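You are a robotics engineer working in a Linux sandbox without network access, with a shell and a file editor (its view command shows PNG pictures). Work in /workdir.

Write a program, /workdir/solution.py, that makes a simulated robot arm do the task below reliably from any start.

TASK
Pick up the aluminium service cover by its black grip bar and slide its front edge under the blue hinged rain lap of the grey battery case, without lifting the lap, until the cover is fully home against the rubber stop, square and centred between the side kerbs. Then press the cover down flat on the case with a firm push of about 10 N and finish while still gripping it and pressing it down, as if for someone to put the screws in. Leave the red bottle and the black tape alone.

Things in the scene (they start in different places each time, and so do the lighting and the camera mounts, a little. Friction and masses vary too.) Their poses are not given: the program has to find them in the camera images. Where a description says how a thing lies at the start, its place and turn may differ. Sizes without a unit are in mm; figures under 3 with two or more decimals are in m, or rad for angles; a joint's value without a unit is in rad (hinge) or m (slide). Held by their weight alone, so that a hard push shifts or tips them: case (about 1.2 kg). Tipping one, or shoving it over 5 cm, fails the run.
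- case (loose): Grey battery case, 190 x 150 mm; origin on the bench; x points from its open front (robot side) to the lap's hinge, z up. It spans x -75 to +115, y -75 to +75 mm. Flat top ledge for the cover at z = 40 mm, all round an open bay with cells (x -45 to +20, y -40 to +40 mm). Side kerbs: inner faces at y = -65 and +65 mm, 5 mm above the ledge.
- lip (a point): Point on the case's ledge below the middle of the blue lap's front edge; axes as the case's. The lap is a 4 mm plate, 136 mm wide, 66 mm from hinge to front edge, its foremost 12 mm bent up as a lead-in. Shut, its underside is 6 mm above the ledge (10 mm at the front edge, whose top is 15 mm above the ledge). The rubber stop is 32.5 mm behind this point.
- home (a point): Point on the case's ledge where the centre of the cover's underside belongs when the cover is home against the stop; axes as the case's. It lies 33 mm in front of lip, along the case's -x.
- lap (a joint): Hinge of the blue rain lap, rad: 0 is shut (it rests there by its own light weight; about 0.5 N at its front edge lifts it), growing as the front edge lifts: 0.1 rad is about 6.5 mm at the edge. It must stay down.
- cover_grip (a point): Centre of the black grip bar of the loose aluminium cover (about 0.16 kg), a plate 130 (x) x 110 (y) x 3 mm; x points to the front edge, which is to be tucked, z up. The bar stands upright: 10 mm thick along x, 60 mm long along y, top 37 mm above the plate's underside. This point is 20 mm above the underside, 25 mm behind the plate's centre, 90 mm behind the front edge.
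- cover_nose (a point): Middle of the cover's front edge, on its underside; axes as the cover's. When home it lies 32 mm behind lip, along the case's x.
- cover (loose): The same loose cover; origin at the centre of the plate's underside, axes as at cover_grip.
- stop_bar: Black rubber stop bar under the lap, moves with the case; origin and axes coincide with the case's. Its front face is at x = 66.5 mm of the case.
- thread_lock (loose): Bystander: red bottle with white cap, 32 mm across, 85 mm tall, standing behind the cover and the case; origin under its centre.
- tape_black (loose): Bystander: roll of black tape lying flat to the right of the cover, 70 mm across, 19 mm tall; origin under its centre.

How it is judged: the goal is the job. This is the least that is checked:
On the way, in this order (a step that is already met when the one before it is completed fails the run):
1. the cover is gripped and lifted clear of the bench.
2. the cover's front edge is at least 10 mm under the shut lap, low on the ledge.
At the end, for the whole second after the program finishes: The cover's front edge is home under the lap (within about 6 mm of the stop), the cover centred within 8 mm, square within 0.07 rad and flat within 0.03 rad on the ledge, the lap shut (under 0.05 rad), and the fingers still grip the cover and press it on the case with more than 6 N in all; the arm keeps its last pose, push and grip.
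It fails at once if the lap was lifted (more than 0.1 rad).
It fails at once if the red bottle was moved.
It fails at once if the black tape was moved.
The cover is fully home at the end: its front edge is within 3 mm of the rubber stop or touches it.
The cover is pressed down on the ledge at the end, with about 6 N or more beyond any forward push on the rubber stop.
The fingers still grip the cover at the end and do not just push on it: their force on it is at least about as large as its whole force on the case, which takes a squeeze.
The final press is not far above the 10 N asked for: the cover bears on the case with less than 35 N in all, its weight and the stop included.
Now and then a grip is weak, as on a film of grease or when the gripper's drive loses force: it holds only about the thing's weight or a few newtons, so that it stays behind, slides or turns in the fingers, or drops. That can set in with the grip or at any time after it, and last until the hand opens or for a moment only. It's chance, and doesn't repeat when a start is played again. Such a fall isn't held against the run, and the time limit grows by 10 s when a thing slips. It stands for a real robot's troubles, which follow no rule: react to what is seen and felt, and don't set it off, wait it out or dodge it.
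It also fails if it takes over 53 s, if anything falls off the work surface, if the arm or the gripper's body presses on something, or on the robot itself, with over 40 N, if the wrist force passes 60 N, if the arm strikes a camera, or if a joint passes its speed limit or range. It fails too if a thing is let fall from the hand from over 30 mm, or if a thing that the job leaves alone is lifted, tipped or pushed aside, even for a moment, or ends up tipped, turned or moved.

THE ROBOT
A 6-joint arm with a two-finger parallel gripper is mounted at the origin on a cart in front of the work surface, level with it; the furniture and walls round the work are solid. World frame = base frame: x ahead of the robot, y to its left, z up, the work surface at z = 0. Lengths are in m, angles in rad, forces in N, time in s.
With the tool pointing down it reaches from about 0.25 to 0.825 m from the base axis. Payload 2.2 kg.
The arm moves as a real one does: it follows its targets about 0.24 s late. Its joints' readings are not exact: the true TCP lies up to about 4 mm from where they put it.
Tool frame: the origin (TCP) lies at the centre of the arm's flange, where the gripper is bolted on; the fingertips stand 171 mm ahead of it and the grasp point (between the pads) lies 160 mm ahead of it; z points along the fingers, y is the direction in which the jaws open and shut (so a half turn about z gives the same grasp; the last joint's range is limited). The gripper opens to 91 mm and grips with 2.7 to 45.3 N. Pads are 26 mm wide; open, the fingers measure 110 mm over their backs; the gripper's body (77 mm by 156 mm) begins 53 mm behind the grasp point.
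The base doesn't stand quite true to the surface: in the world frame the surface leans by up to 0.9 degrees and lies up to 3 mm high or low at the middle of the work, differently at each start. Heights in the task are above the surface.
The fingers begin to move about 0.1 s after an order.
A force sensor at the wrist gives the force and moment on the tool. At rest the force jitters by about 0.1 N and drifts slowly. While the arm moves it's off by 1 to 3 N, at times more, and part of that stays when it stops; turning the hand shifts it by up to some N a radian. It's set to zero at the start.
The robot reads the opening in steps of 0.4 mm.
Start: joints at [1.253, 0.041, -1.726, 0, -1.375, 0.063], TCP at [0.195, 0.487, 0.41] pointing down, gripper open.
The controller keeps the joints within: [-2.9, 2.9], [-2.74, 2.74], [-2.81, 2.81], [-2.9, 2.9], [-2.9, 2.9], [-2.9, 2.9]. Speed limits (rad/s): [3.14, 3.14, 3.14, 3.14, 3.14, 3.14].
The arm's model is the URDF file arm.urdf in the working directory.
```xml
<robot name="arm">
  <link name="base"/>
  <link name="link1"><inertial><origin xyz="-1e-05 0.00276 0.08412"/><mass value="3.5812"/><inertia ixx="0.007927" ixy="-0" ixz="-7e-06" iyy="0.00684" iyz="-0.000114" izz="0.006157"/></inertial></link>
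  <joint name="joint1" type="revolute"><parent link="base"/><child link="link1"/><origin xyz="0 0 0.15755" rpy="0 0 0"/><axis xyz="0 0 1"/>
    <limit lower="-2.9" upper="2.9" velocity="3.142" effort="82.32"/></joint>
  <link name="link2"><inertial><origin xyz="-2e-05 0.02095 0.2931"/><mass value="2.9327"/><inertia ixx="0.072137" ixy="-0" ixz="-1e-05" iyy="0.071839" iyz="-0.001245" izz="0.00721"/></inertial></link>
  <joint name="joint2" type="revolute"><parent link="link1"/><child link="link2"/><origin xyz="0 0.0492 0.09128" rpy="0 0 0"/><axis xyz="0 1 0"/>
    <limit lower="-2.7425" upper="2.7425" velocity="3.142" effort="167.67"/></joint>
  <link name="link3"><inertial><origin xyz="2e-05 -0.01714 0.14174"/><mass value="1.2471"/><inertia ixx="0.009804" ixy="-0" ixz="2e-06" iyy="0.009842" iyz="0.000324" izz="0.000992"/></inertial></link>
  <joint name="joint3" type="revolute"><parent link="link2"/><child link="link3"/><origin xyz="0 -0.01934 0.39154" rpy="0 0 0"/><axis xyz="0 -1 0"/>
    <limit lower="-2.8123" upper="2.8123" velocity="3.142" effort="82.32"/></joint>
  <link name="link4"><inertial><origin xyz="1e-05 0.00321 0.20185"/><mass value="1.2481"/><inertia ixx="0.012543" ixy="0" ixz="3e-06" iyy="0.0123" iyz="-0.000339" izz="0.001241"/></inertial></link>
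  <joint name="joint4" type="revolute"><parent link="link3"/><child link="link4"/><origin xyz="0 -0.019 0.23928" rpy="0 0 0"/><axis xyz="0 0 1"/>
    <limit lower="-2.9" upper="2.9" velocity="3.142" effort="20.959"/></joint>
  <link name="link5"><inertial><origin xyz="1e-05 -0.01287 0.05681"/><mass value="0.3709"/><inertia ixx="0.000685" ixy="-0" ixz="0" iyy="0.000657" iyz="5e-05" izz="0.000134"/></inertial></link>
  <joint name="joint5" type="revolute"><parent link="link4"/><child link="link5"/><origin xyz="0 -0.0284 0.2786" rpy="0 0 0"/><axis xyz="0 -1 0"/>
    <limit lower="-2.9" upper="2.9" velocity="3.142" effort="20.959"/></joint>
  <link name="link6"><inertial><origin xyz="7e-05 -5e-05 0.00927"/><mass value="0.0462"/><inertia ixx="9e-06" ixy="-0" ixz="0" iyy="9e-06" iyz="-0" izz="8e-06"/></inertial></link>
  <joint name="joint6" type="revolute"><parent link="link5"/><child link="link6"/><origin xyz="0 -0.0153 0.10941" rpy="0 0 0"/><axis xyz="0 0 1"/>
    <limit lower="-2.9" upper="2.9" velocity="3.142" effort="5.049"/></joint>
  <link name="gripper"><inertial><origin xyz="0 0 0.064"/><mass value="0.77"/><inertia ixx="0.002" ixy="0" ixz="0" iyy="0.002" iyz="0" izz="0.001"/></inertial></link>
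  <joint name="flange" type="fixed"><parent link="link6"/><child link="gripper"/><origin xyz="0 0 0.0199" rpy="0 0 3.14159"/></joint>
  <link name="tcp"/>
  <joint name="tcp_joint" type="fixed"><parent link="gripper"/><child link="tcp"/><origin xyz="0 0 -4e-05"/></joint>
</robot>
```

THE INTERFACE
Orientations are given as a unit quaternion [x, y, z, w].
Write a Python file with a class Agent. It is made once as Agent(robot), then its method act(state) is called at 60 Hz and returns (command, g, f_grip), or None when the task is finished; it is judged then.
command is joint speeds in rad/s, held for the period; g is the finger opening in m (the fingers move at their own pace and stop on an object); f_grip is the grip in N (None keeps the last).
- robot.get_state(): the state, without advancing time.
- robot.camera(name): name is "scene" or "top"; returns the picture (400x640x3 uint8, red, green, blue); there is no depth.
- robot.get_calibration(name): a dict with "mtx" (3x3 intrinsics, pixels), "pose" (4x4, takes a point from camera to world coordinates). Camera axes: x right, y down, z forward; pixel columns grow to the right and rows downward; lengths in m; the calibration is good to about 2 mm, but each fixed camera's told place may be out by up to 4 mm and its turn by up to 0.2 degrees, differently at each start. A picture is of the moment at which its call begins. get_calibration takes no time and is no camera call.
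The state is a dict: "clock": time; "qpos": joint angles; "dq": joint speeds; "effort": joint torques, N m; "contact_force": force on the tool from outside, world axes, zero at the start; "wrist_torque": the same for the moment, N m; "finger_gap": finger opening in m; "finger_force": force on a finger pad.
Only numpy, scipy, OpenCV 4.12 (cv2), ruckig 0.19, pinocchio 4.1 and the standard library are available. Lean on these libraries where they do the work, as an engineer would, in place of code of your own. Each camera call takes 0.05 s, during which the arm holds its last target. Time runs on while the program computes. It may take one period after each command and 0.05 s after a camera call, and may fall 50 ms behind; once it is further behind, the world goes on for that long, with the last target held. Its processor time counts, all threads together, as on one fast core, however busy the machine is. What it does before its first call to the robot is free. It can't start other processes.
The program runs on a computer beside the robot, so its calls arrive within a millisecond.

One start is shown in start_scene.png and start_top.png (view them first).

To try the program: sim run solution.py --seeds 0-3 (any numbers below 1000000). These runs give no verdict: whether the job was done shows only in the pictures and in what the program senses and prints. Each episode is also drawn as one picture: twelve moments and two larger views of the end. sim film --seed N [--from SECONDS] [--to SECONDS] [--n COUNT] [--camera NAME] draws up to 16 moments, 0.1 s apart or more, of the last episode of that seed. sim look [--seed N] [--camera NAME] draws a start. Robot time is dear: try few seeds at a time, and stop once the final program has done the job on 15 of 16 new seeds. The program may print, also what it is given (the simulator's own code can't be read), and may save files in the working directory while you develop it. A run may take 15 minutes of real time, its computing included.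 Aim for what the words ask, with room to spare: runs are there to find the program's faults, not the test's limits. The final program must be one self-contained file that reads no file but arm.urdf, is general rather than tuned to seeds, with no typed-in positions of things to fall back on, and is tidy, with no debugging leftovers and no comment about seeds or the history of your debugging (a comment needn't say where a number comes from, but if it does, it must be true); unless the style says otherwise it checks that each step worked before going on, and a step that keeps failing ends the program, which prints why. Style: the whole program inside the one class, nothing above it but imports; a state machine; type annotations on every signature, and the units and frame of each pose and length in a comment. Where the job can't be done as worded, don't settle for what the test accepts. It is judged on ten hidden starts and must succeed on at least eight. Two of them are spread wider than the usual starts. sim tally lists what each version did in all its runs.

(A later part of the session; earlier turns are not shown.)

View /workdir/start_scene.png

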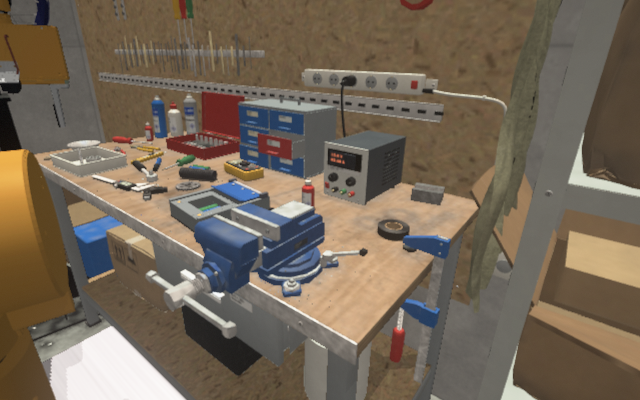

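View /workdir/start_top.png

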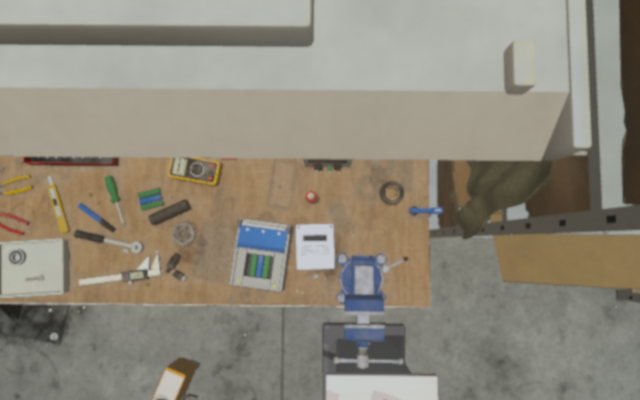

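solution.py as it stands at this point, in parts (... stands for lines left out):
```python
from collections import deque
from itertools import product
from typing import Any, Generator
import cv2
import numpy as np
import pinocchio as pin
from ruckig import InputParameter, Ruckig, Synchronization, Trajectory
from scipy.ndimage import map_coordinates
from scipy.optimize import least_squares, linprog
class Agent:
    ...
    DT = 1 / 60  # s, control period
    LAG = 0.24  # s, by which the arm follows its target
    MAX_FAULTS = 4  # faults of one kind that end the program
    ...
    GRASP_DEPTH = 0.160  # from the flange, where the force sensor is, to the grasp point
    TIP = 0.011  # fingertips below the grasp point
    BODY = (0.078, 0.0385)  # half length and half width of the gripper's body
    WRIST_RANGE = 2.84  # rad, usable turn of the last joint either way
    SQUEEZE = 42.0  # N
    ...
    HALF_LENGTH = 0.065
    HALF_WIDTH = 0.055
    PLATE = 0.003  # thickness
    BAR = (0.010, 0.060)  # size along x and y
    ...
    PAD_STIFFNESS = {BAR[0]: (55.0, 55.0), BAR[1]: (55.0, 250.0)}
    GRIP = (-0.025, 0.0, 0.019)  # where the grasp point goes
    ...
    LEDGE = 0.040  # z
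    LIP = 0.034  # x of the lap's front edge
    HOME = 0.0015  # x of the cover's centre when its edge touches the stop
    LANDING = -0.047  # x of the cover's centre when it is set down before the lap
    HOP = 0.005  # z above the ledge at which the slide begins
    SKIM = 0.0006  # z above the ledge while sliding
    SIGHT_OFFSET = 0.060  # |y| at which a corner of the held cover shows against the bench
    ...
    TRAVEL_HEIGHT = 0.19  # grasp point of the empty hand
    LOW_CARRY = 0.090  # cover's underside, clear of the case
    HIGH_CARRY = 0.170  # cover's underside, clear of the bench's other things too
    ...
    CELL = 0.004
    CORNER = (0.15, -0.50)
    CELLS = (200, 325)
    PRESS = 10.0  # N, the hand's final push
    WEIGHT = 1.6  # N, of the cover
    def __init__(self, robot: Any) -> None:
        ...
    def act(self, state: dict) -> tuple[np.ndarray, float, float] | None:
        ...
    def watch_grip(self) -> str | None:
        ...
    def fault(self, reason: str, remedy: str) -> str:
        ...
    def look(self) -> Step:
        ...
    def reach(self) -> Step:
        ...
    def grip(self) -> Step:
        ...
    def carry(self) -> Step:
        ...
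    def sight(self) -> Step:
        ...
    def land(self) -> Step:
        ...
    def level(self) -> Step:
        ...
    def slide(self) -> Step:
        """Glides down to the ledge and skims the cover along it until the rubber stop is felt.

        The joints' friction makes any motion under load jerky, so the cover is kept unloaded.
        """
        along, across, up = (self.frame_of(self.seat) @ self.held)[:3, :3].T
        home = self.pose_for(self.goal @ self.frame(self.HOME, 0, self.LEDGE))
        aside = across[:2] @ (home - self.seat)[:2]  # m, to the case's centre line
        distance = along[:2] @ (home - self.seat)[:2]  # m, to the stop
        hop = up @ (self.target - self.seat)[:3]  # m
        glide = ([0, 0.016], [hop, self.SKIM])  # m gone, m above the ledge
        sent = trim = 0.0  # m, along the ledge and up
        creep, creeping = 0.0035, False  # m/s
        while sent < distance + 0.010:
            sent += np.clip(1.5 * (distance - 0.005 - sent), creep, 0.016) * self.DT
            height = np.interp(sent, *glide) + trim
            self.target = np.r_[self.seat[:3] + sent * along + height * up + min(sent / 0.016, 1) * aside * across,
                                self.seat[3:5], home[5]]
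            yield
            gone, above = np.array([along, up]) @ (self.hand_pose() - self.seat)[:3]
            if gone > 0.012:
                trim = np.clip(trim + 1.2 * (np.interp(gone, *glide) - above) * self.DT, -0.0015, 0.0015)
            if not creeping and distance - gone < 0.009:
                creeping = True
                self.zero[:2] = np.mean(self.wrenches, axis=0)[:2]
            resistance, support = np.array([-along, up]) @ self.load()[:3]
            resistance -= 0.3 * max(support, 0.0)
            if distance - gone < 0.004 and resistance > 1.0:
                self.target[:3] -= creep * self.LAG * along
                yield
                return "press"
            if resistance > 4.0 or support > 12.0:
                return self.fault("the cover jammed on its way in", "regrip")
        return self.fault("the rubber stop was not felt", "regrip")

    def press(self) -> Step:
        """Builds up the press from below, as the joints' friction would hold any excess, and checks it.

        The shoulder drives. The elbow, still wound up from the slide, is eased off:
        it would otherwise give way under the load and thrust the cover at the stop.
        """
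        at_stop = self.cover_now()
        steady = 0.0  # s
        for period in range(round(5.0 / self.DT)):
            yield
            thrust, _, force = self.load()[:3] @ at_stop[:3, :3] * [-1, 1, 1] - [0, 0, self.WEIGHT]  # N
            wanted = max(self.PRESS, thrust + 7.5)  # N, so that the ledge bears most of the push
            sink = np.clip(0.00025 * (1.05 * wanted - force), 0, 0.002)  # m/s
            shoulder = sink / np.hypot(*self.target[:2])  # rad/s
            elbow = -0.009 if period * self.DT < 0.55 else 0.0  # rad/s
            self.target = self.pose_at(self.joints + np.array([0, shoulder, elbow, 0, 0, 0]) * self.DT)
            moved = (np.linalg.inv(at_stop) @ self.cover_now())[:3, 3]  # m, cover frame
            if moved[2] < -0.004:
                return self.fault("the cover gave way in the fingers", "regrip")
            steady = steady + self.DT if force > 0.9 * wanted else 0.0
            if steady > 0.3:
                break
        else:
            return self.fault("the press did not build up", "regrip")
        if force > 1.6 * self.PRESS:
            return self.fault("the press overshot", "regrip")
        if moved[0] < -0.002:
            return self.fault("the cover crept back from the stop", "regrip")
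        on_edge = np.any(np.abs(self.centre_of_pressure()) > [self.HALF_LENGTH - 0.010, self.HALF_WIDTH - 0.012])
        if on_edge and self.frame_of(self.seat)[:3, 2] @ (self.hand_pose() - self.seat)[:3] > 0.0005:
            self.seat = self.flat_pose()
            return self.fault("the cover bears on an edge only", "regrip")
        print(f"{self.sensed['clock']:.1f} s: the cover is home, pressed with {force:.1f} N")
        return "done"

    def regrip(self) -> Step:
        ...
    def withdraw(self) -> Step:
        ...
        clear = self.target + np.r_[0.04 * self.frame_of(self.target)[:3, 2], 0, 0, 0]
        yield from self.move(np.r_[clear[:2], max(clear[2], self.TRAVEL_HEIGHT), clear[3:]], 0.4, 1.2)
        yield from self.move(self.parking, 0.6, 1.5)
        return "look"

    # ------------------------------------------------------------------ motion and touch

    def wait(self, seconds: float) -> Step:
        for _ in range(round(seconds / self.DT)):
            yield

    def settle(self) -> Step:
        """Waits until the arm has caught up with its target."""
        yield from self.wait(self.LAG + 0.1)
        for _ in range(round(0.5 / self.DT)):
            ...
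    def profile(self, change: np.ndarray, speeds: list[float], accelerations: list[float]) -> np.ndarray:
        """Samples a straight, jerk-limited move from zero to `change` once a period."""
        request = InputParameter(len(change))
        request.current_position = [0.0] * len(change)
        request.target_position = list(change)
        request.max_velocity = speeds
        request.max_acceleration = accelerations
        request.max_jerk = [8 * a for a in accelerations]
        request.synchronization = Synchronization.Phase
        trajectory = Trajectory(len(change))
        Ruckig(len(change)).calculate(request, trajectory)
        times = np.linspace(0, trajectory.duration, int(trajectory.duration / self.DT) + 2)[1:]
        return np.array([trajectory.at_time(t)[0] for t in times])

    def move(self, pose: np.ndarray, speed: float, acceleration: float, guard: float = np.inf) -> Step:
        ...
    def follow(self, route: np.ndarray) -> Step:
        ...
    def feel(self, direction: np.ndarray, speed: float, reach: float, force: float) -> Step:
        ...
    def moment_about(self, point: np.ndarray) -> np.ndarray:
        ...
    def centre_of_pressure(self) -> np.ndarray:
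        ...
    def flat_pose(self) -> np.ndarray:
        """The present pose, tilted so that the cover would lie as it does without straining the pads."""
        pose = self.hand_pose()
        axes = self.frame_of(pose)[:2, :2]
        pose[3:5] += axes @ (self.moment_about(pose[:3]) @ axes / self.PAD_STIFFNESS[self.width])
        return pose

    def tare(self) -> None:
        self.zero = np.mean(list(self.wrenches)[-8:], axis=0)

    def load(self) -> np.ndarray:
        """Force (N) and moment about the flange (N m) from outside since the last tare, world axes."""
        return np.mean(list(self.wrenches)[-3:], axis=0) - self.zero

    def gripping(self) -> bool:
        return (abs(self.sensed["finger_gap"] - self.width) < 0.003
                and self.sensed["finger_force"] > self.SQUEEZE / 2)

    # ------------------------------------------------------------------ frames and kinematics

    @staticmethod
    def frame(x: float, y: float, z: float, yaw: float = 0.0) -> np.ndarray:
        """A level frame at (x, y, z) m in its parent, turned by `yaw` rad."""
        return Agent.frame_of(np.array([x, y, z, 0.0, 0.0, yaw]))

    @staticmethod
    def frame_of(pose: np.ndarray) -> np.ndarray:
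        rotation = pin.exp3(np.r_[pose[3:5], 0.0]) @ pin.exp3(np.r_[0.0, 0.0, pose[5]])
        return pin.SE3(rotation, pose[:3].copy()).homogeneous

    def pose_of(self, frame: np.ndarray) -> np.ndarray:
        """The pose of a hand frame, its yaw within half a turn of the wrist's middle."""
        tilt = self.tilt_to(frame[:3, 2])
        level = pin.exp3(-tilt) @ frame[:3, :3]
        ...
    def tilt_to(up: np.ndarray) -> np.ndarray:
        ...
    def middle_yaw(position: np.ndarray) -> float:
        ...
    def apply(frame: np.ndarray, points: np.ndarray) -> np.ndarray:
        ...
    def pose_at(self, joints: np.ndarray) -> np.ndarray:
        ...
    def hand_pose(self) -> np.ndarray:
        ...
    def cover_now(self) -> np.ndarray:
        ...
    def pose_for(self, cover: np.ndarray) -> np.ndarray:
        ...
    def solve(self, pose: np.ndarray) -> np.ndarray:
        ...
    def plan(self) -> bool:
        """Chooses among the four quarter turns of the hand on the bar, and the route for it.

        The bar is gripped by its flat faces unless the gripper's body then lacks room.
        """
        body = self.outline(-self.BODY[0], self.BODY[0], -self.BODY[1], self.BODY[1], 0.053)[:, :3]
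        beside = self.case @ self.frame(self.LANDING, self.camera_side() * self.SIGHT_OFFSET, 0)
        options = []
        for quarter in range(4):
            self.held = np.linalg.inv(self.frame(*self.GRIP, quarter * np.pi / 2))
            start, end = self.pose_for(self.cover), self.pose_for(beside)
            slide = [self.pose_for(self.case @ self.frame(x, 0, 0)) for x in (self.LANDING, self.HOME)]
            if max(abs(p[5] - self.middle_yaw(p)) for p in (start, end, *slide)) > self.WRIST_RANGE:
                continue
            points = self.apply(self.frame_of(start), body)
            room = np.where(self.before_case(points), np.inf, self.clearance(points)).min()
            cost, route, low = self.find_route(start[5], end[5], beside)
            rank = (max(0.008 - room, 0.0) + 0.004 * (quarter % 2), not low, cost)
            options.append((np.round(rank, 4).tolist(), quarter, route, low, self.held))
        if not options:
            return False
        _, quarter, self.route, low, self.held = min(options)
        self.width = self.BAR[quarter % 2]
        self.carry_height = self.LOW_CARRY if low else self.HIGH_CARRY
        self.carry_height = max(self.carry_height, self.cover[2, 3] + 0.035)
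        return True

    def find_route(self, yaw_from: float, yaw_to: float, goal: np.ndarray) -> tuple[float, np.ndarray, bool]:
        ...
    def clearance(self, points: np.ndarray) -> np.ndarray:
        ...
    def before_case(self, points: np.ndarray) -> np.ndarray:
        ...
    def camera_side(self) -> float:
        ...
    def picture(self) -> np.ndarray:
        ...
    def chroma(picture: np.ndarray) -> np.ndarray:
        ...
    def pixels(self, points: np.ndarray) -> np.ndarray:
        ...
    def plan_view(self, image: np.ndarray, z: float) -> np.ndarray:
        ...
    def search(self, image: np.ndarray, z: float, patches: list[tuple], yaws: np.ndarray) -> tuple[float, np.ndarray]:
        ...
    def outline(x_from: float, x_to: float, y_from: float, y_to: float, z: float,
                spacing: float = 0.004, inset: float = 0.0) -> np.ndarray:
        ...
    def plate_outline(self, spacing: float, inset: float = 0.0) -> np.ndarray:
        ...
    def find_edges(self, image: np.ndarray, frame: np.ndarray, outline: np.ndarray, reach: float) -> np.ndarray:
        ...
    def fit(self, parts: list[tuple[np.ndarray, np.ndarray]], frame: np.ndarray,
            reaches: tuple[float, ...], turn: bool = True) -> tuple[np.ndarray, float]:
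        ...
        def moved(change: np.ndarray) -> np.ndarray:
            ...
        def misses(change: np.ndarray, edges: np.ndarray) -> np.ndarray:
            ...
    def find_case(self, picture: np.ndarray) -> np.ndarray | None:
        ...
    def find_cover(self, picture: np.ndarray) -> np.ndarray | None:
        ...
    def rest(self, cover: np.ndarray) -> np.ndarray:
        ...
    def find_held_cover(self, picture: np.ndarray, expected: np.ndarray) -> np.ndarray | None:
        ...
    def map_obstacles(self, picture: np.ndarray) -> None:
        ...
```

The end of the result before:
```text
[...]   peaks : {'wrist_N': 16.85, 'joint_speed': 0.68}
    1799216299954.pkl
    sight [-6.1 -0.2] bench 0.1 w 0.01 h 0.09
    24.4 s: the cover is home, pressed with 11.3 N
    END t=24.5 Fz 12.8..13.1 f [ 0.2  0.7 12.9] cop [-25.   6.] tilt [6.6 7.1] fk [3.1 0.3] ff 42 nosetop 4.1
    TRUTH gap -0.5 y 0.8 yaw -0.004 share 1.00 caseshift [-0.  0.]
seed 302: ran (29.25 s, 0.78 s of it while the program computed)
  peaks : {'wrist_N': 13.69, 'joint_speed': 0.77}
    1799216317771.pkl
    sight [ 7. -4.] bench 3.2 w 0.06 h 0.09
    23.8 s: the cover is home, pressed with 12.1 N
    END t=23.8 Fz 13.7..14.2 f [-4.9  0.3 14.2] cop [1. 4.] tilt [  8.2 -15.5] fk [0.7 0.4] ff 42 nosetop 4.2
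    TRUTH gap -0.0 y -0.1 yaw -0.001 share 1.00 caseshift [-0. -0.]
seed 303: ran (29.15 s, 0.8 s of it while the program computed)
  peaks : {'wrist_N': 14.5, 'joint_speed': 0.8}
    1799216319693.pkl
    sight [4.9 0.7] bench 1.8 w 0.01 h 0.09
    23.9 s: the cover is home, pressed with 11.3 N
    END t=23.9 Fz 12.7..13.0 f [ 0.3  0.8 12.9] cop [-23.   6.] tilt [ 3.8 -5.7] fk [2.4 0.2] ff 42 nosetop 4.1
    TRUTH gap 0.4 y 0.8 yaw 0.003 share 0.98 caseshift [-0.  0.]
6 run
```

```bash
cd /workdir; python3 - <<'E'
exec(open('ed.py').read())
rep("(1.05 * wanted - force)","(wanted - force)")
rep("force > 0.9 * wanted","force > 0.88 * wanted")
rep("(distance - 0.005 - sent)","(distance - 0.007 - sent)")
rep("distance - gone < 0.009","distance - gone < 0.0105")
between("            if distance - gone < 0.004 and","            if resistance > 4.0",'''            if distance - gone < 0.007 and resistance > 1.0:
                self.target[:3] -= creep * self.LAG * along
                yield from self.wait(0.15)
                if -along @ self.load()[:3] > 0.8:
                    return "press"
''')
save()
E
cat solution.py; awk 'length>120' solution.py
```

```text
from collections import deque
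from itertools import product
from typing import Any, Generator

import cv2
import numpy as np
import pinocchio as pin
from ruckig import InputParameter, Ruckig, Synchronization, Trajectory
from scipy.ndimage import map_coordinates
from scipy.optimize import least_squares, linprog


class Agent:
    """Tucks the service cover under the battery case's lap and presses it down.

    States: look -> reach -> grip -> carry -> sight -> land -> level -> slide -> press.
    A failed step leads to withdraw (let go, look again) or, on the ledge, to regrip.
    Each state is a generator that yields once a period and returns the next state.

    Units are m, rad, s and N throughout. Frames, all with z up:
      world  the arm's base;
      case   on the bench under the case, x towards the lap's hinge;
      cover  centre of the plate's underside, x towards the edge to be tucked;
      hand   the grasp point between the pads, x along the jaws' travel.
    A "frame" is a 4x4 matrix. A "pose" is the hand in the world as the vector
    [x, y, z (m), tilt about world x, tilt about world y, yaw (rad)].
    """

    Step = Generator[None, None, Any]

    DT = 1 / 60  # s, control period
    LAG = 0.24  # s, by which the arm follows its target
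    MAX_FAULTS = 4  # faults of one kind that end the program

    # Hand; m, hand frame.
    GRASP_DEPTH = 0.160  # from the flange, where the force sensor is, to the grasp point
    TIP = 0.011  # fingertips below the grasp point
    BODY = (0.078, 0.0385)  # half length and half width of the gripper's body
    WRIST_RANGE = 2.84  # rad, usable turn of the last joint either way
    SQUEEZE = 42.0  # N

    # Cover; m, cover frame.
    HALF_LENGTH = 0.065
    HALF_WIDTH = 0.055
    PLATE = 0.003  # thickness
    BAR = (0.010, 0.060)  # size along x and y
    # N m/rad, of the gripped cover about the hand's x and y, for each size of the bar between the pads
    PAD_STIFFNESS = {BAR[0]: (55.0, 55.0), BAR[1]: (55.0, 250.0)}
    GRIP = (-0.025, 0.0, 0.019)  # where the grasp point goes

    # Case; m, case frame.
    LEDGE = 0.040  # z
    LIP = 0.034  # x of the lap's front edge
    HOME = 0.0015  # x of the cover's centre when its edge touches the stop
    LANDING = -0.047  # x of the cover's centre when it is set down before the lap
    HOP = 0.005  # z above the ledge at which the slide begins
    SKIM = 0.0006  # z above the ledge while sliding
    SIGHT_OFFSET = 0.060  # |y| at which a corner of the held cover shows against the bench

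    # Heights above the bench, m.
    TRAVEL_HEIGHT = 0.19  # grasp point of the empty hand
    LOW_CARRY = 0.090  # cover's underside, clear of the case
    HIGH_CARRY = 0.170  # cover's underside, clear of the bench's other things too

    # Plan view of the bench; m, world frame.
    CELL = 0.004
    CORNER = (0.15, -0.50)
    CELLS = (200, 325)

    PRESS = 10.0  # N, the hand's final push
    WEIGHT = 1.6  # N, of the cover

    def __init__(self, robot: Any) -> None:
        cv2.setNumThreads(1)
        self.robot = robot
        self.model = pin.buildModelFromUrdf("arm.urdf")
        self.data = self.model.createData()
        self.tcp = self.model.getFrameId("tcp")
        self.tcp_to_hand = pin.SE3(  # the hand's frame in the tool frame, m
            np.array([[0.0, 1, 0], [1, 0, 0], [0, 0, -1]]), np.array([0, 0, self.GRASP_DEPTH]))

        calibration = robot.get_calibration("top")
        self.projection = calibration["mtx"] @ np.linalg.inv(calibration["pose"])[:3]
        self.eye = calibration["pose"][:3, 3]  # camera position, m, world

        self.sensed = robot.get_state()
        self.joints = np.array(self.sensed["qpos"])  # rad, the arm's target
        self.target = self.hand_pose()  # pose that the arm is sent to
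        self.parking = self.target.copy()  # pose out of the camera's way
        self.wrenches: deque = deque(maxlen=12)  # latest [force N, moment N m], world axes
        self.zero = np.zeros(6)  # the same with the hand touching nothing
        self.opening = self.sensed["finger_gap"]  # m, ordered
        self.holding = False

        self.case: np.ndarray | None = None  # frame of the case in the world, m
        self.goal = np.eye(4)  # the same, corrected for what the camera and the arm disagree by
        self.cover = np.eye(4)  # frame of the cover where it was seen lying, world, m
        self.held = np.eye(4)  # frame of the cover in the hand, m
        self.width = self.BAR[0]  # m, of the bar between the pads
        self.bench = 0.0  # m, world z of the bench as the arm feels it
        self.wood = np.zeros(2)  # chroma of the bench top
        self.room = np.zeros(self.CELLS[::-1])  # m, distance to the nearest obstacle, plan view
        self.route = np.zeros((0, 6))  # poses along which the cover is carried
        self.carry_height = self.HIGH_CARRY
        self.slipped = False  # the grip has been felt to weaken since it was taken
        self.sighted = False  # the camera has confirmed where the held cover is
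        self.on_ledge = False
        self.seat: np.ndarray | None = None  # a pose at which the held cover lies flat on the ledge

        self.faults: dict[str, int] = {}
        self.states = {step.__name__: step for step in (
            self.look, self.reach, self.grip, self.carry, self.sight, self.land,
            self.level, self.slide, self.press, self.regrip, self.withdraw)}
        self.state = "look"
        self.routine = self.look()

    # ------------------------------------------------------------------ state machine

    def act(self, state: dict) -> tuple[np.ndarray, float, float] | None:
        """Runs the current state for one period; gives joint speeds (rad/s), opening (m), grip (N)."""
        self.sensed = state
        self.wrenches.append(np.r_[state["contact_force"], state["wrist_torque"]])
        following = self.watch_grip()
        while True:
            if following in ("done", "failed"):
                return None
            if following:
                self.state, self.routine = following, self.states[following]()
            try:
                next(self.routine)
                break
            except StopIteration as end:
                following = end.value
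        goal = np.clip(self.solve(self.target), self.model.lowerPositionLimit + 0.02,
                       self.model.upperPositionLimit - 0.02)
        speeds = (goal - self.joints) / self.DT
        speeds /= max(1.0, np.max(np.abs(speeds) / (0.8 * self.model.velocityLimit)))
        self.joints = self.joints + speeds * self.DT
        return speeds, self.opening, self.SQUEEZE

    def watch_grip(self) -> str | None:
        """Interrupts any state when the cover is lost, or held weakly on the ledge."""
        if not self.holding:
            return None
        if self.sensed["finger_gap"] < self.width / 2:
            self.holding = False
            return self.fault("the cover left the fingers", "withdraw")
        self.slipped |= not self.gripping()
        if self.slipped and self.on_ledge:
            self.holding = False
            return self.fault("the grip weakened", "regrip")
        return None

    def fault(self, reason: str, remedy: str) -> str:
        """Reports a failed step; gives the remedy, or gives up if the fault keeps coming."""
        self.faults[reason] = self.faults.get(reason, 0) + 1
        if self.faults[reason] >= self.MAX_FAULTS:
            print(f"giving up in '{self.state}': {reason}, {self.MAX_FAULTS} times")
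            return "failed"
        print(f"{self.sensed['clock']:.1f} s, {self.state}: {reason}; going to '{remedy}'")
        return remedy

    def look(self) -> Step:
        """Finds the case, the cover and the obstacles, and chooses the grip and the route."""
        yield
        picture = self.picture()
        self.case = self.find_case(picture)
        if self.case is None:
            return self.fault("the case is not to be seen", "look")
        cover = self.find_cover(picture)
        if cover is None:
            return self.fault("the cover is not to be seen", "look")
        self.cover = cover
        self.map_obstacles(picture)
        if not self.plan():
            return self.fault("the wrist cannot turn far enough for any grip", "look")
        return "reach"

    def reach(self) -> Step:
        """Brings the open fingers down on either side of the bar."""
        self.opening = min(self.width + 0.036, 0.090)
        near = self.pose_for(self.cover @ self.frame(0, 0, 0.008))
        near[2] += self.bench
        yield from self.move(np.r_[near[:2], self.TRAVEL_HEIGHT, near[3:]], 0.5, 1.2)
        yield from self.wait(self.LAG)
        self.tare()
        above = near + np.r_[0.035 * self.frame_of(near)[:3, 2], 0, 0, 0]
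        if not ((yield from self.move(above, 0.3, 1.2, guard=10.0))
                and (yield from self.move(near, 0.06, 0.5, guard=8.0))):
            return self.fault("the hand met something on its way down", "withdraw")
        return "grip"

    def grip(self) -> Step:
        """Feels for the plate with the fingertips, backs off to the grip's height and closes."""
        yield from self.settle()
        self.tare()
        up = self.frame_of(self.target)[:3, 2]
        if not (yield from self.feel(-up, 0.011, 0.048 if self.on_ledge else 0.031, 2.0)):
            return self.fault("the fingertips did not find the plate", "withdraw")
        touched = self.hand_pose()
        rise = self.GRIP[2] - self.PLATE - self.TIP + up @ (touched - self.target)[:3]
        yield from self.move(self.target + np.r_[rise * up, 0, 0, 0], 0.05, 0.5)
        yield from self.settle()
        self.tare()
        self.opening = 0.0
        for _ in range(round(1.2 / self.DT)):
            yield
            if self.gripping():
                break
        yield from self.wait(0.15)
        if not self.gripping():
            return self.fault("the fingers did not close firmly on the bar",
                              "regrip" if self.on_ledge else "withdraw")
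        self.holding, self.slipped = True, False
        if not self.on_ledge:
            self.bench = self.cover_now()[2, 3] - self.cover[2, 3]
            return "carry"
        self.zero[2] -= self.WEIGHT
        if self.seat is None:
            return "level"
        self.seat[:3] = self.hand_pose()[:3]
        return "slide"

    def carry(self) -> Step:
        """Lifts the cover and takes it along the route to the case's side."""
        route = self.route + [0, 0, self.bench + self.carry_height + self.GRIP[2], 0, 0, 0]
        yield from self.move(route[0], 0.2, 0.6)
        yield from self.follow(route)
        return "sight"

    def sight(self) -> Step:
        """Measures the held cover with the camera that found the case, so that its error cancels."""
        yield from self.settle()
        expected = self.cover_now()
        expected[2, 3] -= self.bench
        seen = self.find_held_cover(self.picture(), expected)
        self.sighted = seen is not None
        self.goal = self.frame(0, 0, self.bench) @ self.case
        if self.sighted:
            error = np.linalg.inv(expected) @ seen
            twist = np.arctan2(error[1, 0], error[0, 0])
            twist -= np.clip(twist, -0.012, 0.012)  # rad, less the picture's noise
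            seen = expected @ self.frame(*error[:2, 3], 0, twist)
            self.goal = expected @ np.linalg.inv(seen) @ self.goal
        return "land"

    def land(self) -> Step:
        """Lowers the cover onto the ledge before the lap, slowly, as it may hang low after a slip."""
        down = np.array([0, 0, -1.0])
        landed = self.pose_for(self.goal @ self.frame(self.LANDING, 0, self.LEDGE))
        if self.carry_height > self.LOW_CARRY:
            yield from self.move(np.r_[landed[:2], self.target[2], landed[3:]], 0.2, 0.6)
        yield from self.move(landed + [0, 0, 0.035, 0, 0, 0], 0.15, 0.5)
        yield from self.settle()
        self.tare()
        if not ((yield from self.feel(down, 0.022, 0.021, 2.0)) or (yield from self.feel(down, 0.010, 0.030, 1.5))):
            return self.fault("the cover did not meet the ledge", "withdraw")
        self.target = self.hand_pose()
        if not self.sighted:
            return self.fault("the held cover was not seen where it should be", "withdraw")
        self.on_ledge = True
        if self.slipped or self.target[2] - landed[2] > 0.009:
            return self.fault("the cover slipped in the fingers", "regrip")
        return "level"

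    def level(self) -> Step:
        """Finds the ledge's slope by rolling the cover over its point of contact until it lies flat.

        It lies flat when the centre of pressure is off the edges of the part that the ledge supports.
        """
        middle, bounds = np.array([0.018, 0]), np.array([0.028, 0.028])  # m, cover frame
        start = self.hand_pose()
        flat = 0  # periods
        for _ in range(round(5.0 / self.DT)):
            yield
            pose, force = self.hand_pose(), self.load()[2]
            if start[2] - pose[2] > 0.009 or np.linalg.norm(pose[3:5]) > 0.06:
                break
            self.target[2] -= np.clip(0.0005 * (10.0 - force), -0.008, 0.004) * self.DT
            if force < 2.5:
                continue
            cover, contact = self.cover_now(), self.centre_of_pressure()
            flat = flat + 1 if force > 6.0 and np.all(np.abs(contact - middle) < bounds) else 0
            if flat > 2:
                self.seat = self.flat_pose()
                yield from self.move(self.seat + [0, 0, self.HOP, 0, 0, 0], 0.05, 0.6)
                return "slide"
            turn = 0.4 * np.cross(cover[:3, :2] @ (contact - middle), [0, 0, 1]) * self.DT  # rad, world
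            pivot = self.apply(cover, np.r_[contact, 0])  # m, world
            self.target += np.r_[np.cross(turn, pose[:3] - pivot), turn]
        self.target[3:5] = 0
        return self.fault("the cover does not come to lie flat", "regrip")

    def slide(self) -> Step:
        """Glides down to the ledge and skims the cover along it until the rubber stop is felt.

        The joints' friction makes any motion under load jerky, so the cover is kept unloaded.
        """
        along, across, up = (self.frame_of(self.seat) @ self.held)[:3, :3].T
        home = self.pose_for(self.goal @ self.frame(self.HOME, 0, self.LEDGE))
        aside = across[:2] @ (home - self.seat)[:2]  # m, to the case's centre line
        distance = along[:2] @ (home - self.seat)[:2]  # m, to the stop
        hop = up @ (self.target - self.seat)[:3]  # m
        glide = ([0, 0.016], [hop, self.SKIM])  # m gone, m above the ledge
        sent = trim = 0.0  # m, along the ledge and up
        creep, creeping = 0.0035, False  # m/s
        while sent < distance + 0.010:
            sent += np.clip(1.5 * (distance - 0.007 - sent), creep, 0.016) * self.DT
            height = np.interp(sent, *glide) + trim
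            self.target = np.r_[self.seat[:3] + sent * along + height * up + min(sent / 0.016, 1) * aside * across,
< truncated lines 311-560 >
...oute, low, self.held))
        if not options:
            return False
        _, quarter, self.route, low, self.held = min(options)
        self.width = self.BAR[quarter % 2]
        self.carry_height = self.LOW_CARRY if low else self.HIGH_CARRY
        self.carry_height = max(self.carry_height, self.cover[2, 3] + 0.035)
        return True

    def find_route(self, yaw_from: float, yaw_to: float, goal: np.ndarray) -> tuple[float, np.ndarray, bool]:
        """The best curve for the cover from where it lies to `goal` (frame, world, m), at z = 0.

        It keeps over bare bench as far as it can, where a dropped cover does no harm.
        Gives its cost, its poses, and whether it is clear enough to be taken low.
        """
        s = np.linspace(0, 1, 31)
        first, last = complex(*self.cover[:2, 3]), complex(*goal[:2, 3])  # m, world x + iy
        shifts = np.linspace(-0.15, 0.15, 7)
        bends = np.array([(first + last) / 2 + complex(*shift) for shift in product(shifts, shifts)])
        ramps = np.array([np.clip((s - a) / (b - a), 0, 1) for a, b in
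                          ((0, 1), (0, 0.6), (0.2, 0.7), (0.25, 1), (0.5, 1))])
        centres, yaws = (a.reshape(-1, len(s)) for a in np.broadcast_arrays(
            (1 - s) ** 2 * first + 2 * s * (1 - s) * bends[:, None, None] + s ** 2 * last,
            yaw_from + (yaw_to - yaw_from) * ramps ** 2 * (3 - 2 * ramps)))
        rim = self.apply(self.held, self.plate_outline(0.012)[:, :3]) @ [1, 1j, 0]  # m, hand
        hands = centres - np.exp(1j * yaws) * complex(*self.held[:2, 3])
        swept = hands[..., None] + np.exp(1j * yaws)[..., None] * rim
        points = np.stack([swept.real, swept.imag, np.zeros(swept.shape)], axis=-1)

        room = self.clearance(points)
        needed = np.minimum(0.015, room[:, :1] - 0.004 + 0.12 * np.abs(swept - swept[:, :1]))
        low = np.all((room > needed) | self.before_case(points), axis=(1, 2))
        x, y, _ = np.moveaxis(self.apply(np.linalg.inv(self.case), points), -1, 0)
        over_lap = ((x > self.LIP) & (x < 0.115) & (np.abs(y) < 0.075)).mean(axis=2)
        lengths = np.abs(np.diff(swept, axis=1)).max(axis=2)
        hazard = 1 + 100 * np.maximum(0.025 - room.min(axis=2), 0) + 30 * over_lap
        costs = np.sum(lengths * hazard[:, 1:], axis=1)
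        best = np.lexsort((costs, ~low))[0]
        route = np.zeros((len(s), 6))
        route[:, 0], route[:, 1], route[:, 5] = hands[best].real, hands[best].imag, yaws[best]
        return costs[best], route, bool(low[best])

    def clearance(self, points: np.ndarray) -> np.ndarray:
        """Distance in plan (m, negative inside) from world points to the nearest obstacle."""
        cells = (points[..., :2] - self.CORNER) / self.CELL
        return map_coordinates(self.room, [cells[..., 1], cells[..., 0]], order=1, mode="nearest")

    def before_case(self, points: np.ndarray) -> np.ndarray:
        """Which world points (m) lie before the case's open front, where the floor may show."""
        local = self.apply(np.linalg.inv(self.case), points)
        return (local[..., 0] < -0.055) & (np.abs(local[..., 1]) < 0.12)

    def camera_side(self) -> float:
        """The sign of the camera's y in the case frame."""
        return np.copysign(1.0, self.apply(np.linalg.inv(self.case), self.eye)[1])

    # ------------------------------------------------------------------ vision

    def picture(self) -> np.ndarray:
        """The top camera's picture in linear light, 0 to 1."""
        return ((self.robot.camera("top").astype(np.float32) + 4) / 259) ** 2.2

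    @staticmethod
    def chroma(picture: np.ndarray) -> np.ndarray:
        """Blueness and greenness as log ratios, which shadows hardly change."""
        red, green, blue = cv2.split(np.log(picture + 0.004))
        return cv2.merge([blue - red, green - (red + blue) / 2])

    def pixels(self, points: np.ndarray) -> np.ndarray:
        """Column and row of world points (m)."""
        rays = self.apply(self.projection, points)
        return rays[..., :2] / rays[..., 2:]

    def plan_view(self, image: np.ndarray, z: float) -> np.ndarray:
        """Resamples an image on the world plane at height z (m): columns along x, rows along y."""
        cells = np.array([[self.CELL, 0, self.CORNER[0]], [0, self.CELL, self.CORNER[1]], [0, 0, z], [0, 0, 1]])
        return cv2.warpPerspective(image, self.projection @ cells, self.CELLS,
                                   flags=cv2.INTER_LINEAR | cv2.WARP_INVERSE_MAP)

    def search(self, image: np.ndarray, z: float, patches: list[tuple], yaws: np.ndarray) -> tuple[float, np.ndarray]:
        """Best correlation, and its frame (world, m), of a pattern at height z (m).

        The pattern is painted from patches (x from, x to, half width, value), m in its own frame.
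        """
        view, half = self.plan_view(image, z), 30
        rows, columns = np.mgrid[-half:half + 1, -half:half + 1] * self.CELL
        best = (-1.0, np.eye(4))
        for yaw in yaws:
            local = (columns + 1j * rows) * np.exp(-1j * yaw)
            pattern = np.zeros(local.shape + view.shape[2:], np.float32)
            mask = np.zeros(local.shape, np.float32)
            for x_from, x_to, half_width, value in patches:
                inside = (local.real >= x_from) & (local.real <= x_to) & (np.abs(local.imag) <= half_width)
                pattern[inside], mask[inside] = value, 1
            scores = cv2.matchTemplate(view, pattern, cv2.TM_CCOEFF_NORMED, mask=mask)
            _, score, _, cell = cv2.minMaxLoc(np.where(np.abs(scores) <= 1, scores, 0))
            if score > best[0]:
                best = score, self.frame(*(self.CORNER + (np.array(cell) + half) * self.CELL), 0, yaw)
        return best

    @staticmethod
    def outline(x_from: float, x_to: float, y_from: float, y_to: float, z: float,
                spacing: float = 0.004, inset: float = 0.0) -> np.ndarray:
        """Rows of [point (m), outward normal] round a rectangle, `inset` m clear of its corners."""
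        xs, ys = (np.linspace(a + inset, b - inset, round((b - a) / spacing))
                  for a, b in ((x_from, x_to), (y_from, y_to)))
        return np.array([[x, y, z, n, 0, 0] for x, n in ((x_from, -1), (x_to, 1)) for y in ys]
                        + [[x, y, z, 0, n, 0] for y, n in ((y_from, -1), (y_to, 1)) for x in xs])

    def plate_outline(self, spacing: float, inset: float = 0.0) -> np.ndarray:
        return self.outline(-self.HALF_LENGTH, self.HALF_LENGTH, -self.HALF_WIDTH, self.HALF_WIDTH,
                            self.PLATE, spacing, inset)

    def find_edges(self, image: np.ndarray, frame: np.ndarray, outline: np.ndarray, reach: float) -> np.ndarray:
        """Seeks the steepest outward fall of an image within `reach` pixels of an outline's points.

        Gives rows of [point (m, own frame), pixel, pixel normal, whether there is an edge].
        """
        points, normals = outline[:, :3], outline[:, 3:]
        pixels = self.pixels(self.apply(frame, points))
        outward = self.pixels(self.apply(frame, points + 0.001 * normals)) - pixels
        outward /= np.linalg.norm(outward, axis=1, keepdims=True)
        offsets = np.arange(-reach - 1, reach + 1.01, 0.125)
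        samples = (pixels[:, None] + offsets[:, None] * outward[:, None]).astype(np.float32)
        profiles = cv2.remap(image, samples, None, cv2.INTER_CUBIC)
        falls = profiles[:, :-16] - profiles[:, 16:]
        peak, strength = falls.argmax(axis=1), falls.max(axis=1)
        found = (peak > 0) & (peak < falls.shape[1] - 1) & (strength > 0.2 * abs(np.percentile(strength, 80)))
        return np.c_[points, pixels + offsets[peak + 8, None] * outward, outward, found]

    def fit(self, parts: list[tuple[np.ndarray, np.ndarray]], frame: np.ndarray,
            reaches: tuple[float, ...], turn: bool = True) -> tuple[np.ndarray, float]:
        """Shifts and turns a frame (world, m) until each (image, outline) part lies on its edges.

        Gives the frame and the share of the outline that agrees with it.
        """
        def moved(change: np.ndarray) -> np.ndarray:
            result = self.frame(0, 0, 0, change[2] if turn else 0.0) @ frame
            result[:3, 3] = frame[:3, 3] + [change[0], change[1], 0]
            return result

        def misses(change: np.ndarray, edges: np.ndarray) -> np.ndarray:
            apart = self.pixels(self.apply(moved(change), edges[:, :3])) - edges[:, 3:5]
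            return np.sum(apart * edges[:, 5:7], axis=1) * edges[:, 7]

        share = 0.0
        for reach in reaches:
            edges = np.vstack([self.find_edges(image, frame, outline, reach) for image, outline in parts])
            best = least_squares(misses, np.zeros(3 if turn else 2), args=(edges,), f_scale=0.4, max_nfev=20,
                                 loss="soft_l1" if reach > 2 else "cauchy", x_scale=0.003)
            frame, share = moved(best.x), np.mean((np.abs(best.fun) < 0.7) * edges[:, 7])
        return frame, share

    def find_case(self, picture: np.ndarray) -> np.ndarray | None:
        """Frame of the case (world, m), from the blue lap and the bay of cells."""
        lap = self.outline(self.LIP, 0.094, -0.068, 0.068, 0.050, inset=0.008)
        lap = lap[lap[:, 3] < 1]
        lap[lap[:, 3] < 0, 2] = 0.0545
        bay = self.outline(-0.045, 0.020, -0.040, 0.040, self.LEDGE, inset=0.008)
        red, _, blue = cv2.split(picture ** 0.5)
        parts = [(blue - red, lap), (-red, bay)]
        if self.case is not None:  # The cover may now hide the bay, or the lap too.
            case, share = self.fit(parts[:1], self.case, (3, 1.5))
            shoved = share > 0.7 and np.linalg.norm((case - self.case)[:3, 3]) > 0.003
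            return case if shoved else self.case
        score, case = self.search(self.chroma(picture), 0.045, [
            (-0.085, 0.100, 0.085, (-1.1, 0)),  # bench
            (-0.075, 0.100, 0.075, (0, 0)),  # case
            (self.LIP, 0.094, 0.068, (2.2, 0.3)),  # lap
            (-0.045, 0.020, 0.030, (0, 1.1)),  # green cells
            (-0.045, 0.020, 0.009, (2.2, 0.3)),  # blue cell
        ], np.arange(-1.32, 1.33, 0.12))
        case, share = self.fit(parts, case, (4, 2, 1.5))
        return case if score > 0.6 and share > 0.5 else None

    def find_cover(self, picture: np.ndarray) -> np.ndarray | None:
        """Frame of the loose cover (world, m), which may lie on the case or lean on it."""
        blue = np.ascontiguousarray(picture[..., 2])
        score, cover = self.search(blue ** 0.4, self.PLATE, [
            (-0.075, 0.075, 0.065, 0.35),  # surroundings
            (-self.HALF_LENGTH, self.HALF_LENGTH, self.HALF_WIDTH, 1.0),  # plate
            (-0.033, -0.017, 0.032, 0.15),  # bar and its foot
        ], np.radians(np.arange(0, 360, 10)))
        parts, share = [(blue, self.plate_outline(0.004, 0.008))], 0.0
        for reach in (5, 3, 2):
            cover, share = self.fit(parts, self.rest(cover), (reach,))
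        return cover if score > 0.45 and share > 0.4 else None

    def rest(self, cover: np.ndarray) -> np.ndarray:
        """Lowers a cover frame (world, m), along the camera's ray, to where bench and case support it."""
        grid = np.array(list(product(np.linspace(-0.062, 0.062, 42), np.linspace(-0.052, 0.052, 36), [0.0])))
        points = self.apply(cover, grid)
        x, y, _ = self.apply(np.linalg.inv(self.case), points).T
        heights = np.select([(x < -0.075) | (x > 0.115) | (np.abs(y) > 0.075), x > self.LIP, np.abs(y) > 0.065],
                            [0.0, 0.055, 0.045], self.LEDGE)
        if not heights.any():
            height, slope = 0.0, np.zeros(2)
        else:  # the lowest plane, at the cover's centre, that lies above all its supports
            arms = np.c_[np.ones(len(points)), points[:, :2] - cover[:2, 3]]
            plane = linprog([1, 0, 0], A_ub=-arms, b_ub=-heights, bounds=(None, None)).x
            height, slope = plane[0], plane[1:]
        centre = self.eye + (cover[:3, 3] - self.eye) * (height - self.eye[2]) / (cover[2, 3] - self.eye[2])
        return self.frame_of(np.r_[centre, self.tilt_to(np.r_[-slope, 1.0])[:2], self.pose_of(cover)[5]])

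    def find_held_cover(self, picture: np.ndarray, expected: np.ndarray) -> np.ndarray | None:
        """Frame (world, m) of the held cover, from the front corner that shows against the bench."""
        rim = self.plate_outline(0.002, 0.006)
        corner = rim[(rim[:, 0] > 0.012) & (rim[:, 1] * self.camera_side() > 0.030)]
        edges = rim[(rim[:, 3] > 0) | (rim[:, 4] * self.camera_side() > 0)]
        paleness = np.clip(self.chroma(picture)[..., 0], self.wood[0], self.wood[0] + 1.3)
        blue = np.ascontiguousarray(picture[..., 2])
        cover, _ = self.fit([(paleness, corner)], expected, (6, 2), turn=False)
        cover, share = self.fit([(blue, corner)], cover, (1.5,), turn=False)
        return self.fit([(blue, edges)], cover, (1.5, 1.5))[0] if share > 0.5 else None

    def map_obstacles(self, picture: np.ndarray) -> None:
        """Counts all that lacks the bench's colour as an obstacle, save the cover and the case."""
        chroma = self.plan_view(self.chroma(picture), 0.0)
        own = np.zeros(picture.shape[:2], np.uint8)
        for frame, (x_from, x_to), half_width, top in ((self.case, (-0.075, 0.115), 0.077, 0.058),
                                                       (self.cover, (-0.065, 0.065), 0.055, self.PLATE)):
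            box = np.array(list(product((x_from - 0.006, x_to + 0.006),
                                        (-half_width - 0.006, half_width + 0.006), (0, top))))
            hull = cv2.convexHull(np.round(self.pixels(self.apply(frame, box))).astype(np.int32))
            cv2.fillConvexPoly(own, hull, 255)
        own = self.plan_view(own, 0.0) > 0
        around = cv2.dilate(own.astype(np.uint8), np.ones((21, 21), np.uint8)).astype(bool) & ~own
        self.wood = np.median(chroma[around], axis=0)
        blueness, greenness = np.moveaxis(chroma - self.wood, -1, 0)
        paleness = blueness / abs(self.wood[0])
        light = self.plan_view(picture[..., 0], 0.0)
        light /= np.median(light[around])
        dull = (paleness > 0.5) | (light < 0.2) | ((paleness > 0.22) & (light < 0.42))
        red = greenness < -0.15
        square = np.ones((3, 3), np.uint8)
        foreign = cv2.morphologyEx((dull & ~own).astype(np.uint8), cv2.MORPH_OPEN, square)
        foreign |= cv2.dilate((red & ~own).astype(np.uint8), square)
        foreign = cv2.morphologyEx(foreign, cv2.MORPH_CLOSE, square, iterations=2)
        _, blobs, stats, _ = cv2.connectedComponentsWithStats(foreign)
        foreign[stats[blobs, cv2.CC_STAT_AREA] < 25] = 0  # chips and specks
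        self.room = self.CELL * (cv2.distanceTransform(1 - foreign, cv2.DIST_L2, 5)
                                 - cv2.distanceTransform(foreign, cv2.DIST_L2, 5))
```

```bash
cd /workdir; python3 - <<'E'
exec(open('ed.py').read())
rep("""            self.bench = self.cover_now()[2, 3] - self.cover[2, 3]
""","""            if self.cover[2, 2] > 0.995:  # A leaning cover's height is too uncertain to go by.
                self.bench = self.cover_now()[2, 3] - self.cover[2, 3]
""")
rep('''    def plate_outline(self, spacing: float, inset: float = 0.0) -> np.ndarray:
''','''    def plate_outline(self, spacing: float, inset: float = 0.0) -> np.ndarray:
        """The outline of the plate's top face; m, cover frame."""
''')
rep('''    def tare(self) -> None:
''','''    def tare(self) -> None:
        """Takes the present wrist reading as no load, since its offset shifts with every move."""
''')
rep('''    def gripping(self) -> bool:
''','''    def gripping(self) -> bool:
        """Whether the pads squeeze something as wide as the bar."""
''')
rep('''    def frame_of(pose: np.ndarray) -> np.ndarray:
''','''    def frame_of(pose: np.ndarray) -> np.ndarray:
        """The frame (world, m) for a pose."""
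''')
rep('''    def wait(self, seconds: float) -> Step:
''','''    def wait(self, seconds: float) -> Step:
        """Holds the target."""
''')
rep("`change` once a period.","`change` (m, rad or s) once a period.")
rep("        near = self.pose_for(self.cover @ self.frame(0, 0, 0.008))\n","        near = self.pose_for(self.cover @ self.frame(0, 0, 0.008))  # pose, 8 mm above the grip\n")
rep("[:3, 2], 0, 0, 0]\n        if not ((yield","[:3, 2], 0, 0, 0]  # pose, fingertips above the bar\n        if not ((yield")
rep("        touched = self.hand_pose()\n        rise = self.GRIP[2] - self.PLATE - self.TIP + up @ (touched - self.target)[:3]\n","        ahead = up @ (self.hand_pose() - self.target)[:3]  # m, of the target beyond the touch\n        rise = self.GRIP[2] - self.PLATE - self.TIP + ahead  # m, along the hand's z\n")
rep("        expected = self.cover_now()\n","        expected = self.cover_now()  # frame, world, m\n")
rep("self.frame(self.LANDING, 0, self.LEDGE))\n","self.frame(self.LANDING, 0, self.LEDGE))  # pose\n")
rep("self.frame(self.HOME, 0, self.LEDGE))\n","self.frame(self.HOME, 0, self.LEDGE))  # pose\n")
rep("        at_stop = self.cover_now()\n","        at_stop = self.cover_now()  # frame, world, m\n")
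rep("        lap = self.outline(self.LIP,","        # All lengths here are m, case frame.\n        lap = self.outline(self.LIP,")
rep("        lap = lap[lap[:, 3] < 1]\n        lap[lap[:, 3] < 0, 2] = 0.0545\n","        lap = lap[lap[:, 3] < 1]  # without the hinge side\n        lap[lap[:, 3] < 0, 2] = 0.0545  # The front edge is bent up.\n")
rep("self.PLATE, [\n            (-0.075, 0.075, 0.065","self.PLATE, [  # m, cover frame\n            (-0.075, 0.075, 0.065")
rep("        grid = np.array(list(product(np.linspace(-0.062","        # The grid is in the cover frame; x, y and the heights are in the case frame; all m.\n        grid = np.array(list(product(np.linspace(-0.062")
rep("        rim = self.plate_outline(0.002, 0.006)\n","        rim = self.plate_outline(0.002, 0.006)  # m, cover frame\n")
rep("        for frame, (x_from, x_to), half_width, top in","        # Boxes round the two things; m, their own frames.\n        for frame, (x_from, x_to), half_width, top in")
rep("        body = self.outline(-self.BODY","        # The body's lower rim (m, hand frame), and the cover's frame for sighting it (m, world).\n        body = self.outline(-self.BODY")
rep("        room = self.clearance(points)\n","        room = self.clearance(points)  # m; near the start, little more is asked than there is\n")
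rep("self.carry_height = self.HIGH_CARRY\n        self.slipped","self.carry_height = self.HIGH_CARRY  # m, of the cover's underside above the bench\n        self.slipped")
save()
E
sed -n 305,420p solution.py; awk 'length>120' solution.py; md5sum solution.py; sim run solution.py --seeds 1000-1007
```

```text
        glide = ([0, 0.016], [hop, self.SKIM])  # m gone, m above the ledge
        sent = trim = 0.0  # m, along the ledge and up
        creep, creeping = 0.0035, False  # m/s
        while sent < distance + 0.010:
            sent += np.clip(1.5 * (distance - 0.007 - sent), creep, 0.016) * self.DT
            height = np.interp(sent, *glide) + trim
            self.target = np.r_[self.seat[:3] + sent * along + height * up + min(sent / 0.016, 1) * aside * across,
                                self.seat[3:5], home[5]]
            yield
            gone, above = np.array([along, up]) @ (self.hand_pose() - self.seat)[:3]
            if gone > 0.012:
                trim = np.clip(trim + 1.2 * (np.interp(gone, *glide) - above) * self.DT, -0.0015, 0.0015)
            if not creeping and distance - gone < 0.0105:
                creeping = True
                self.zero[:2] = np.mean(self.wrenches, axis=0)[:2]
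            resistance, support = np.array([-along, up]) @ self.load()[:3]
            resistance -= 0.3 * max(support, 0.0)
            if distance - gone < 0.007 and resistance > 1.0:
                self.target[:3] -= creep * self.LAG * along
                yield from self.wait(0.15)
                if -along @ self.load()[:3] > 0.8:
                    return "press"
            if resistance > 4.0 or support > 12.0:
                return self.fault("the cover jammed on its way in", "regrip")
        return self.fault("the rubber stop was not felt", "regrip")

    def press(self) -> Step:
        """Builds up the press from below, as the joints' friction would hold any excess, and checks it.

        The shoulder drives. The elbow, still wound up from the slide, is eased off:
        it would otherwise give way under the load and thrust the cover at the stop.
        """
        at_stop = self.cover_now()  # frame, world, m
        steady = 0.0  # s
        for period in range(round(5.0 / self.DT)):
            yield
            thrust, _, force = self.load()[:3] @ at_stop[:3, :3] * [-1, 1, 1] - [0, 0, self.WEIGHT]  # N
            wanted = max(self.PRESS, thrust + 7.5)  # N, so that the ledge bears most of the push
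            sink = np.clip(0.00025 * (wanted - force), 0, 0.002)  # m/s
            shoulder = sink / np.hypot(*self.target[:2])  # rad/s
            elbow = -0.009 if period * self.DT < 0.55 else 0.0  # rad/s
            self.target = self.pose_at(self.joints + np.array([0, shoulder, elbow, 0, 0, 0]) * self.DT)
            moved = (np.linalg.inv(at_stop) @ self.cover_now())[:3, 3]  # m, cover frame
            if moved[2] < -0.004:
                return self.fault("the cover gave way in the fingers", "regrip")
            steady = steady + self.DT if force > 0.88 * wanted else 0.0
            if steady > 0.3:
                break
        else:
            return self.fault("the press did not build up", "regrip")
        if force > 1.6 * self.PRESS:
            return self.fault("the press overshot", "regrip")
        if moved[0] < -0.002:
            return self.fault("the cover crept back from the stop", "regrip")
        on_edge = np.any(np.abs(self.centre_of_pressure()) > [self.HALF_LENGTH - 0.010, self.HALF_WIDTH - 0.012])
        if on_edge and self.frame_of(self.seat)[:3, 2] @ (self.hand_pose() - self.seat)[:3] > 0.0005:
            self.seat = self.flat_pose()
            return self.fault("the cover bears on an edge only", "regrip")
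        print(f"{self.sensed['clock']:.1f} s: the cover is home, pressed with {force:.1f} N")
        return "done"

    def regrip(self) -> Step:
        """Lets go of the cover where it lies on the ledge, to take it afresh."""
        self.holding = False
        self.opening = self.width + 0.020
        self.target[:3] = self.hand_pose()[:3]
        if self.seat is not None:
            self.target[3:5] = self.seat[3:5]
        yield from self.wait(0.35)
        yield from self.move(self.target + [0, 0, 0.005, 0, 0, 0], 0.05, 0.5)
        return "grip"

    def withdraw(self) -> Step:
        """Lets go and takes the arm out of the camera's way."""
        self.holding = self.on_ledge = False
        self.seat = None
        self.opening = min(self.width + 0.036, 0.090)
        self.target = self.hand_pose()
        yield from self.wait(0.4)
        clear = self.target + np.r_[0.04 * self.frame_of(self.target)[:3, 2], 0, 0, 0]
        yield from self.move(np.r_[clear[:2], max(clear[2], self.TRAVEL_HEIGHT), clear[3:]], 0.4, 1.2)
        yield from self.move(self.parking, 0.6, 1.5)
        return "look"

    # ------------------------------------------------------------------ motion and touch

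    def wait(self, seconds: float) -> Step:
        """Holds the target."""
        for _ in range(round(seconds / self.DT)):
            yield

    def settle(self) -> Step:
        """Waits until the arm has caught up with its target."""
        yield from self.wait(self.LAG + 0.1)
        for _ in range(round(0.5 / self.DT)):
            if np.max(np.abs(self.sensed["dq"])) < 0.01:
                break
            yield

    def profile(self, change: np.ndarray, speeds: list[float], accelerations: list[float]) -> np.ndarray:
        """Samples a straight, jerk-limited move from zero to `change` (m, rad or s) once a period."""
        request = InputParameter(len(change))
        request.current_position = [0.0] * len(change)
        request.target_position = list(change)
        request.max_velocity = speeds
        request.max_acceleration = accelerations
        request.max_jerk = [8 * a for a in accelerations]
        request.synchronization = Synchronization.Phase
        trajectory = Trajectory(len(change))
        Ruckig(len(change)).calculate(request, trajectory)
        times = np.linspace(0, trajectory.duration, int(trajectory.duration / self.DT) + 2)[1:]
        return np.array([trajectory.at_time(t)[0] for t in times])

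    def move(self, pose: np.ndarray, speed: float, acceleration: float, guard: float = np.inf) -> Step:
        """Moves straight to a pose (m/s, m/s^2); stops and gives False if the force passes `guard` (N)."""
        path = self.target + self.profile(pose - self.target, [speed] * 3 + [0.8, 0.8, 1.5],
458ac6f96f502cb185fb1b4120068d5f  solution.py
seed 1000: ran (27.52 s, 0.81 s of it while the program computed)
  peaks (forces smoothed over 0.04 s; joint_speed as a share of its limit): {'wrist_N': 22.1, 'joint_speed': 0.46}
  printed:
    26.2 s: the cover is home, pressed with 10.6 N
seed 1001: ran (26.9 s, 0.73 s of it while the program computed)
  peaks (forces smoothed over 0.04 s; joint_speed as a share of its limit): {'wrist_N': 16.84, 'joint_speed': 0.45}
  printed:
    25.6 s: the cover is home, pressed with 11.5 N
seed 1002: ran (41.89 s, 1.14 s of it while the program computed)
  peaks (forces smoothed over 0.04 s; joint_speed as a share of its limit): {'wrist_N': 17.05, 'joint_speed': 0.62}
  printed:
    15.7 s, land: the held cover was not seen where it should be; going to 'withdraw'
    40.6 s: the cover is home, pressed with 11.4 N
seed 1003: ran (41.22 s, 1.18 s of it while the program computed)
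  peaks (forces smoothed over 0.04 s; joint_speed as a share of its limit): {'wrist_N': 13.2, 'joint_speed': 0.63}
  printed:
    16.4 s, land: the held cover was not seen where it should be; going to 'withdraw'
    39.9 s: the cover is home, pressed with 11.1 N
seed 1004: ran (26.26 s, 0.79 s of it while the program computed)
  peaks (forces smoothed over 0.04 s; joint_speed as a share of its limit): {'wrist_N': 12.61, 'joint_speed': 0.46}
  printed:
    25.0 s: the cover is home, pressed with 11.4 N
seed 1005: ran (27.17 s, 0.79 s of it while the program computed)
  peaks (forces smoothed over 0.04 s; joint_speed as a share of its limit): {'wrist_N': 14.22, 'joint_speed': 0.52}
  printed:
    25.9 s: the cover is home, pressed with 12.2 N
seed 1006: ran (24.17 s, 0.76 s of it while the program computed)
  peaks (forces smoothed over 0.04 s; joint_speed as a share of its limit): {'wrist_N': 12.41, 'joint_speed': 0.37}
  printed:
    22.9 s: the cover is home, pressed with 11.2 N
seed 1007: ran (28.55 s, 0.77 s of it while the program computed)
  peaks (forces smoothed over 0.04 s; joint_speed as a share of its limit): {'wrist_N': 17.72, 'joint_speed': 0.55}
  printed:
    27.2 s: the cover is home, pressed with 11.8 N
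seed 1000 drawn, picture: /workdir/pics/film_40_1000.png
seed 1001 drawn, picture: /workdir/pics/film_40_1001.png
seed 1002 drawn, picture: /workdir/pics/film_40_1002.png
seed 1003 drawn, picture: /workdir/pics/film_40_1003.png
seed 1004 drawn, picture: /workdir/pics/film_40_1004.png
seed 1005 drawn, picture: /workdir/pics/film_40_1005.png
seed 1006 drawn, picture: /workdir/pics/film_40_1006.png
seed 1007 drawn, picture: /workdir/pics/film_40_1007.png
8 run
```

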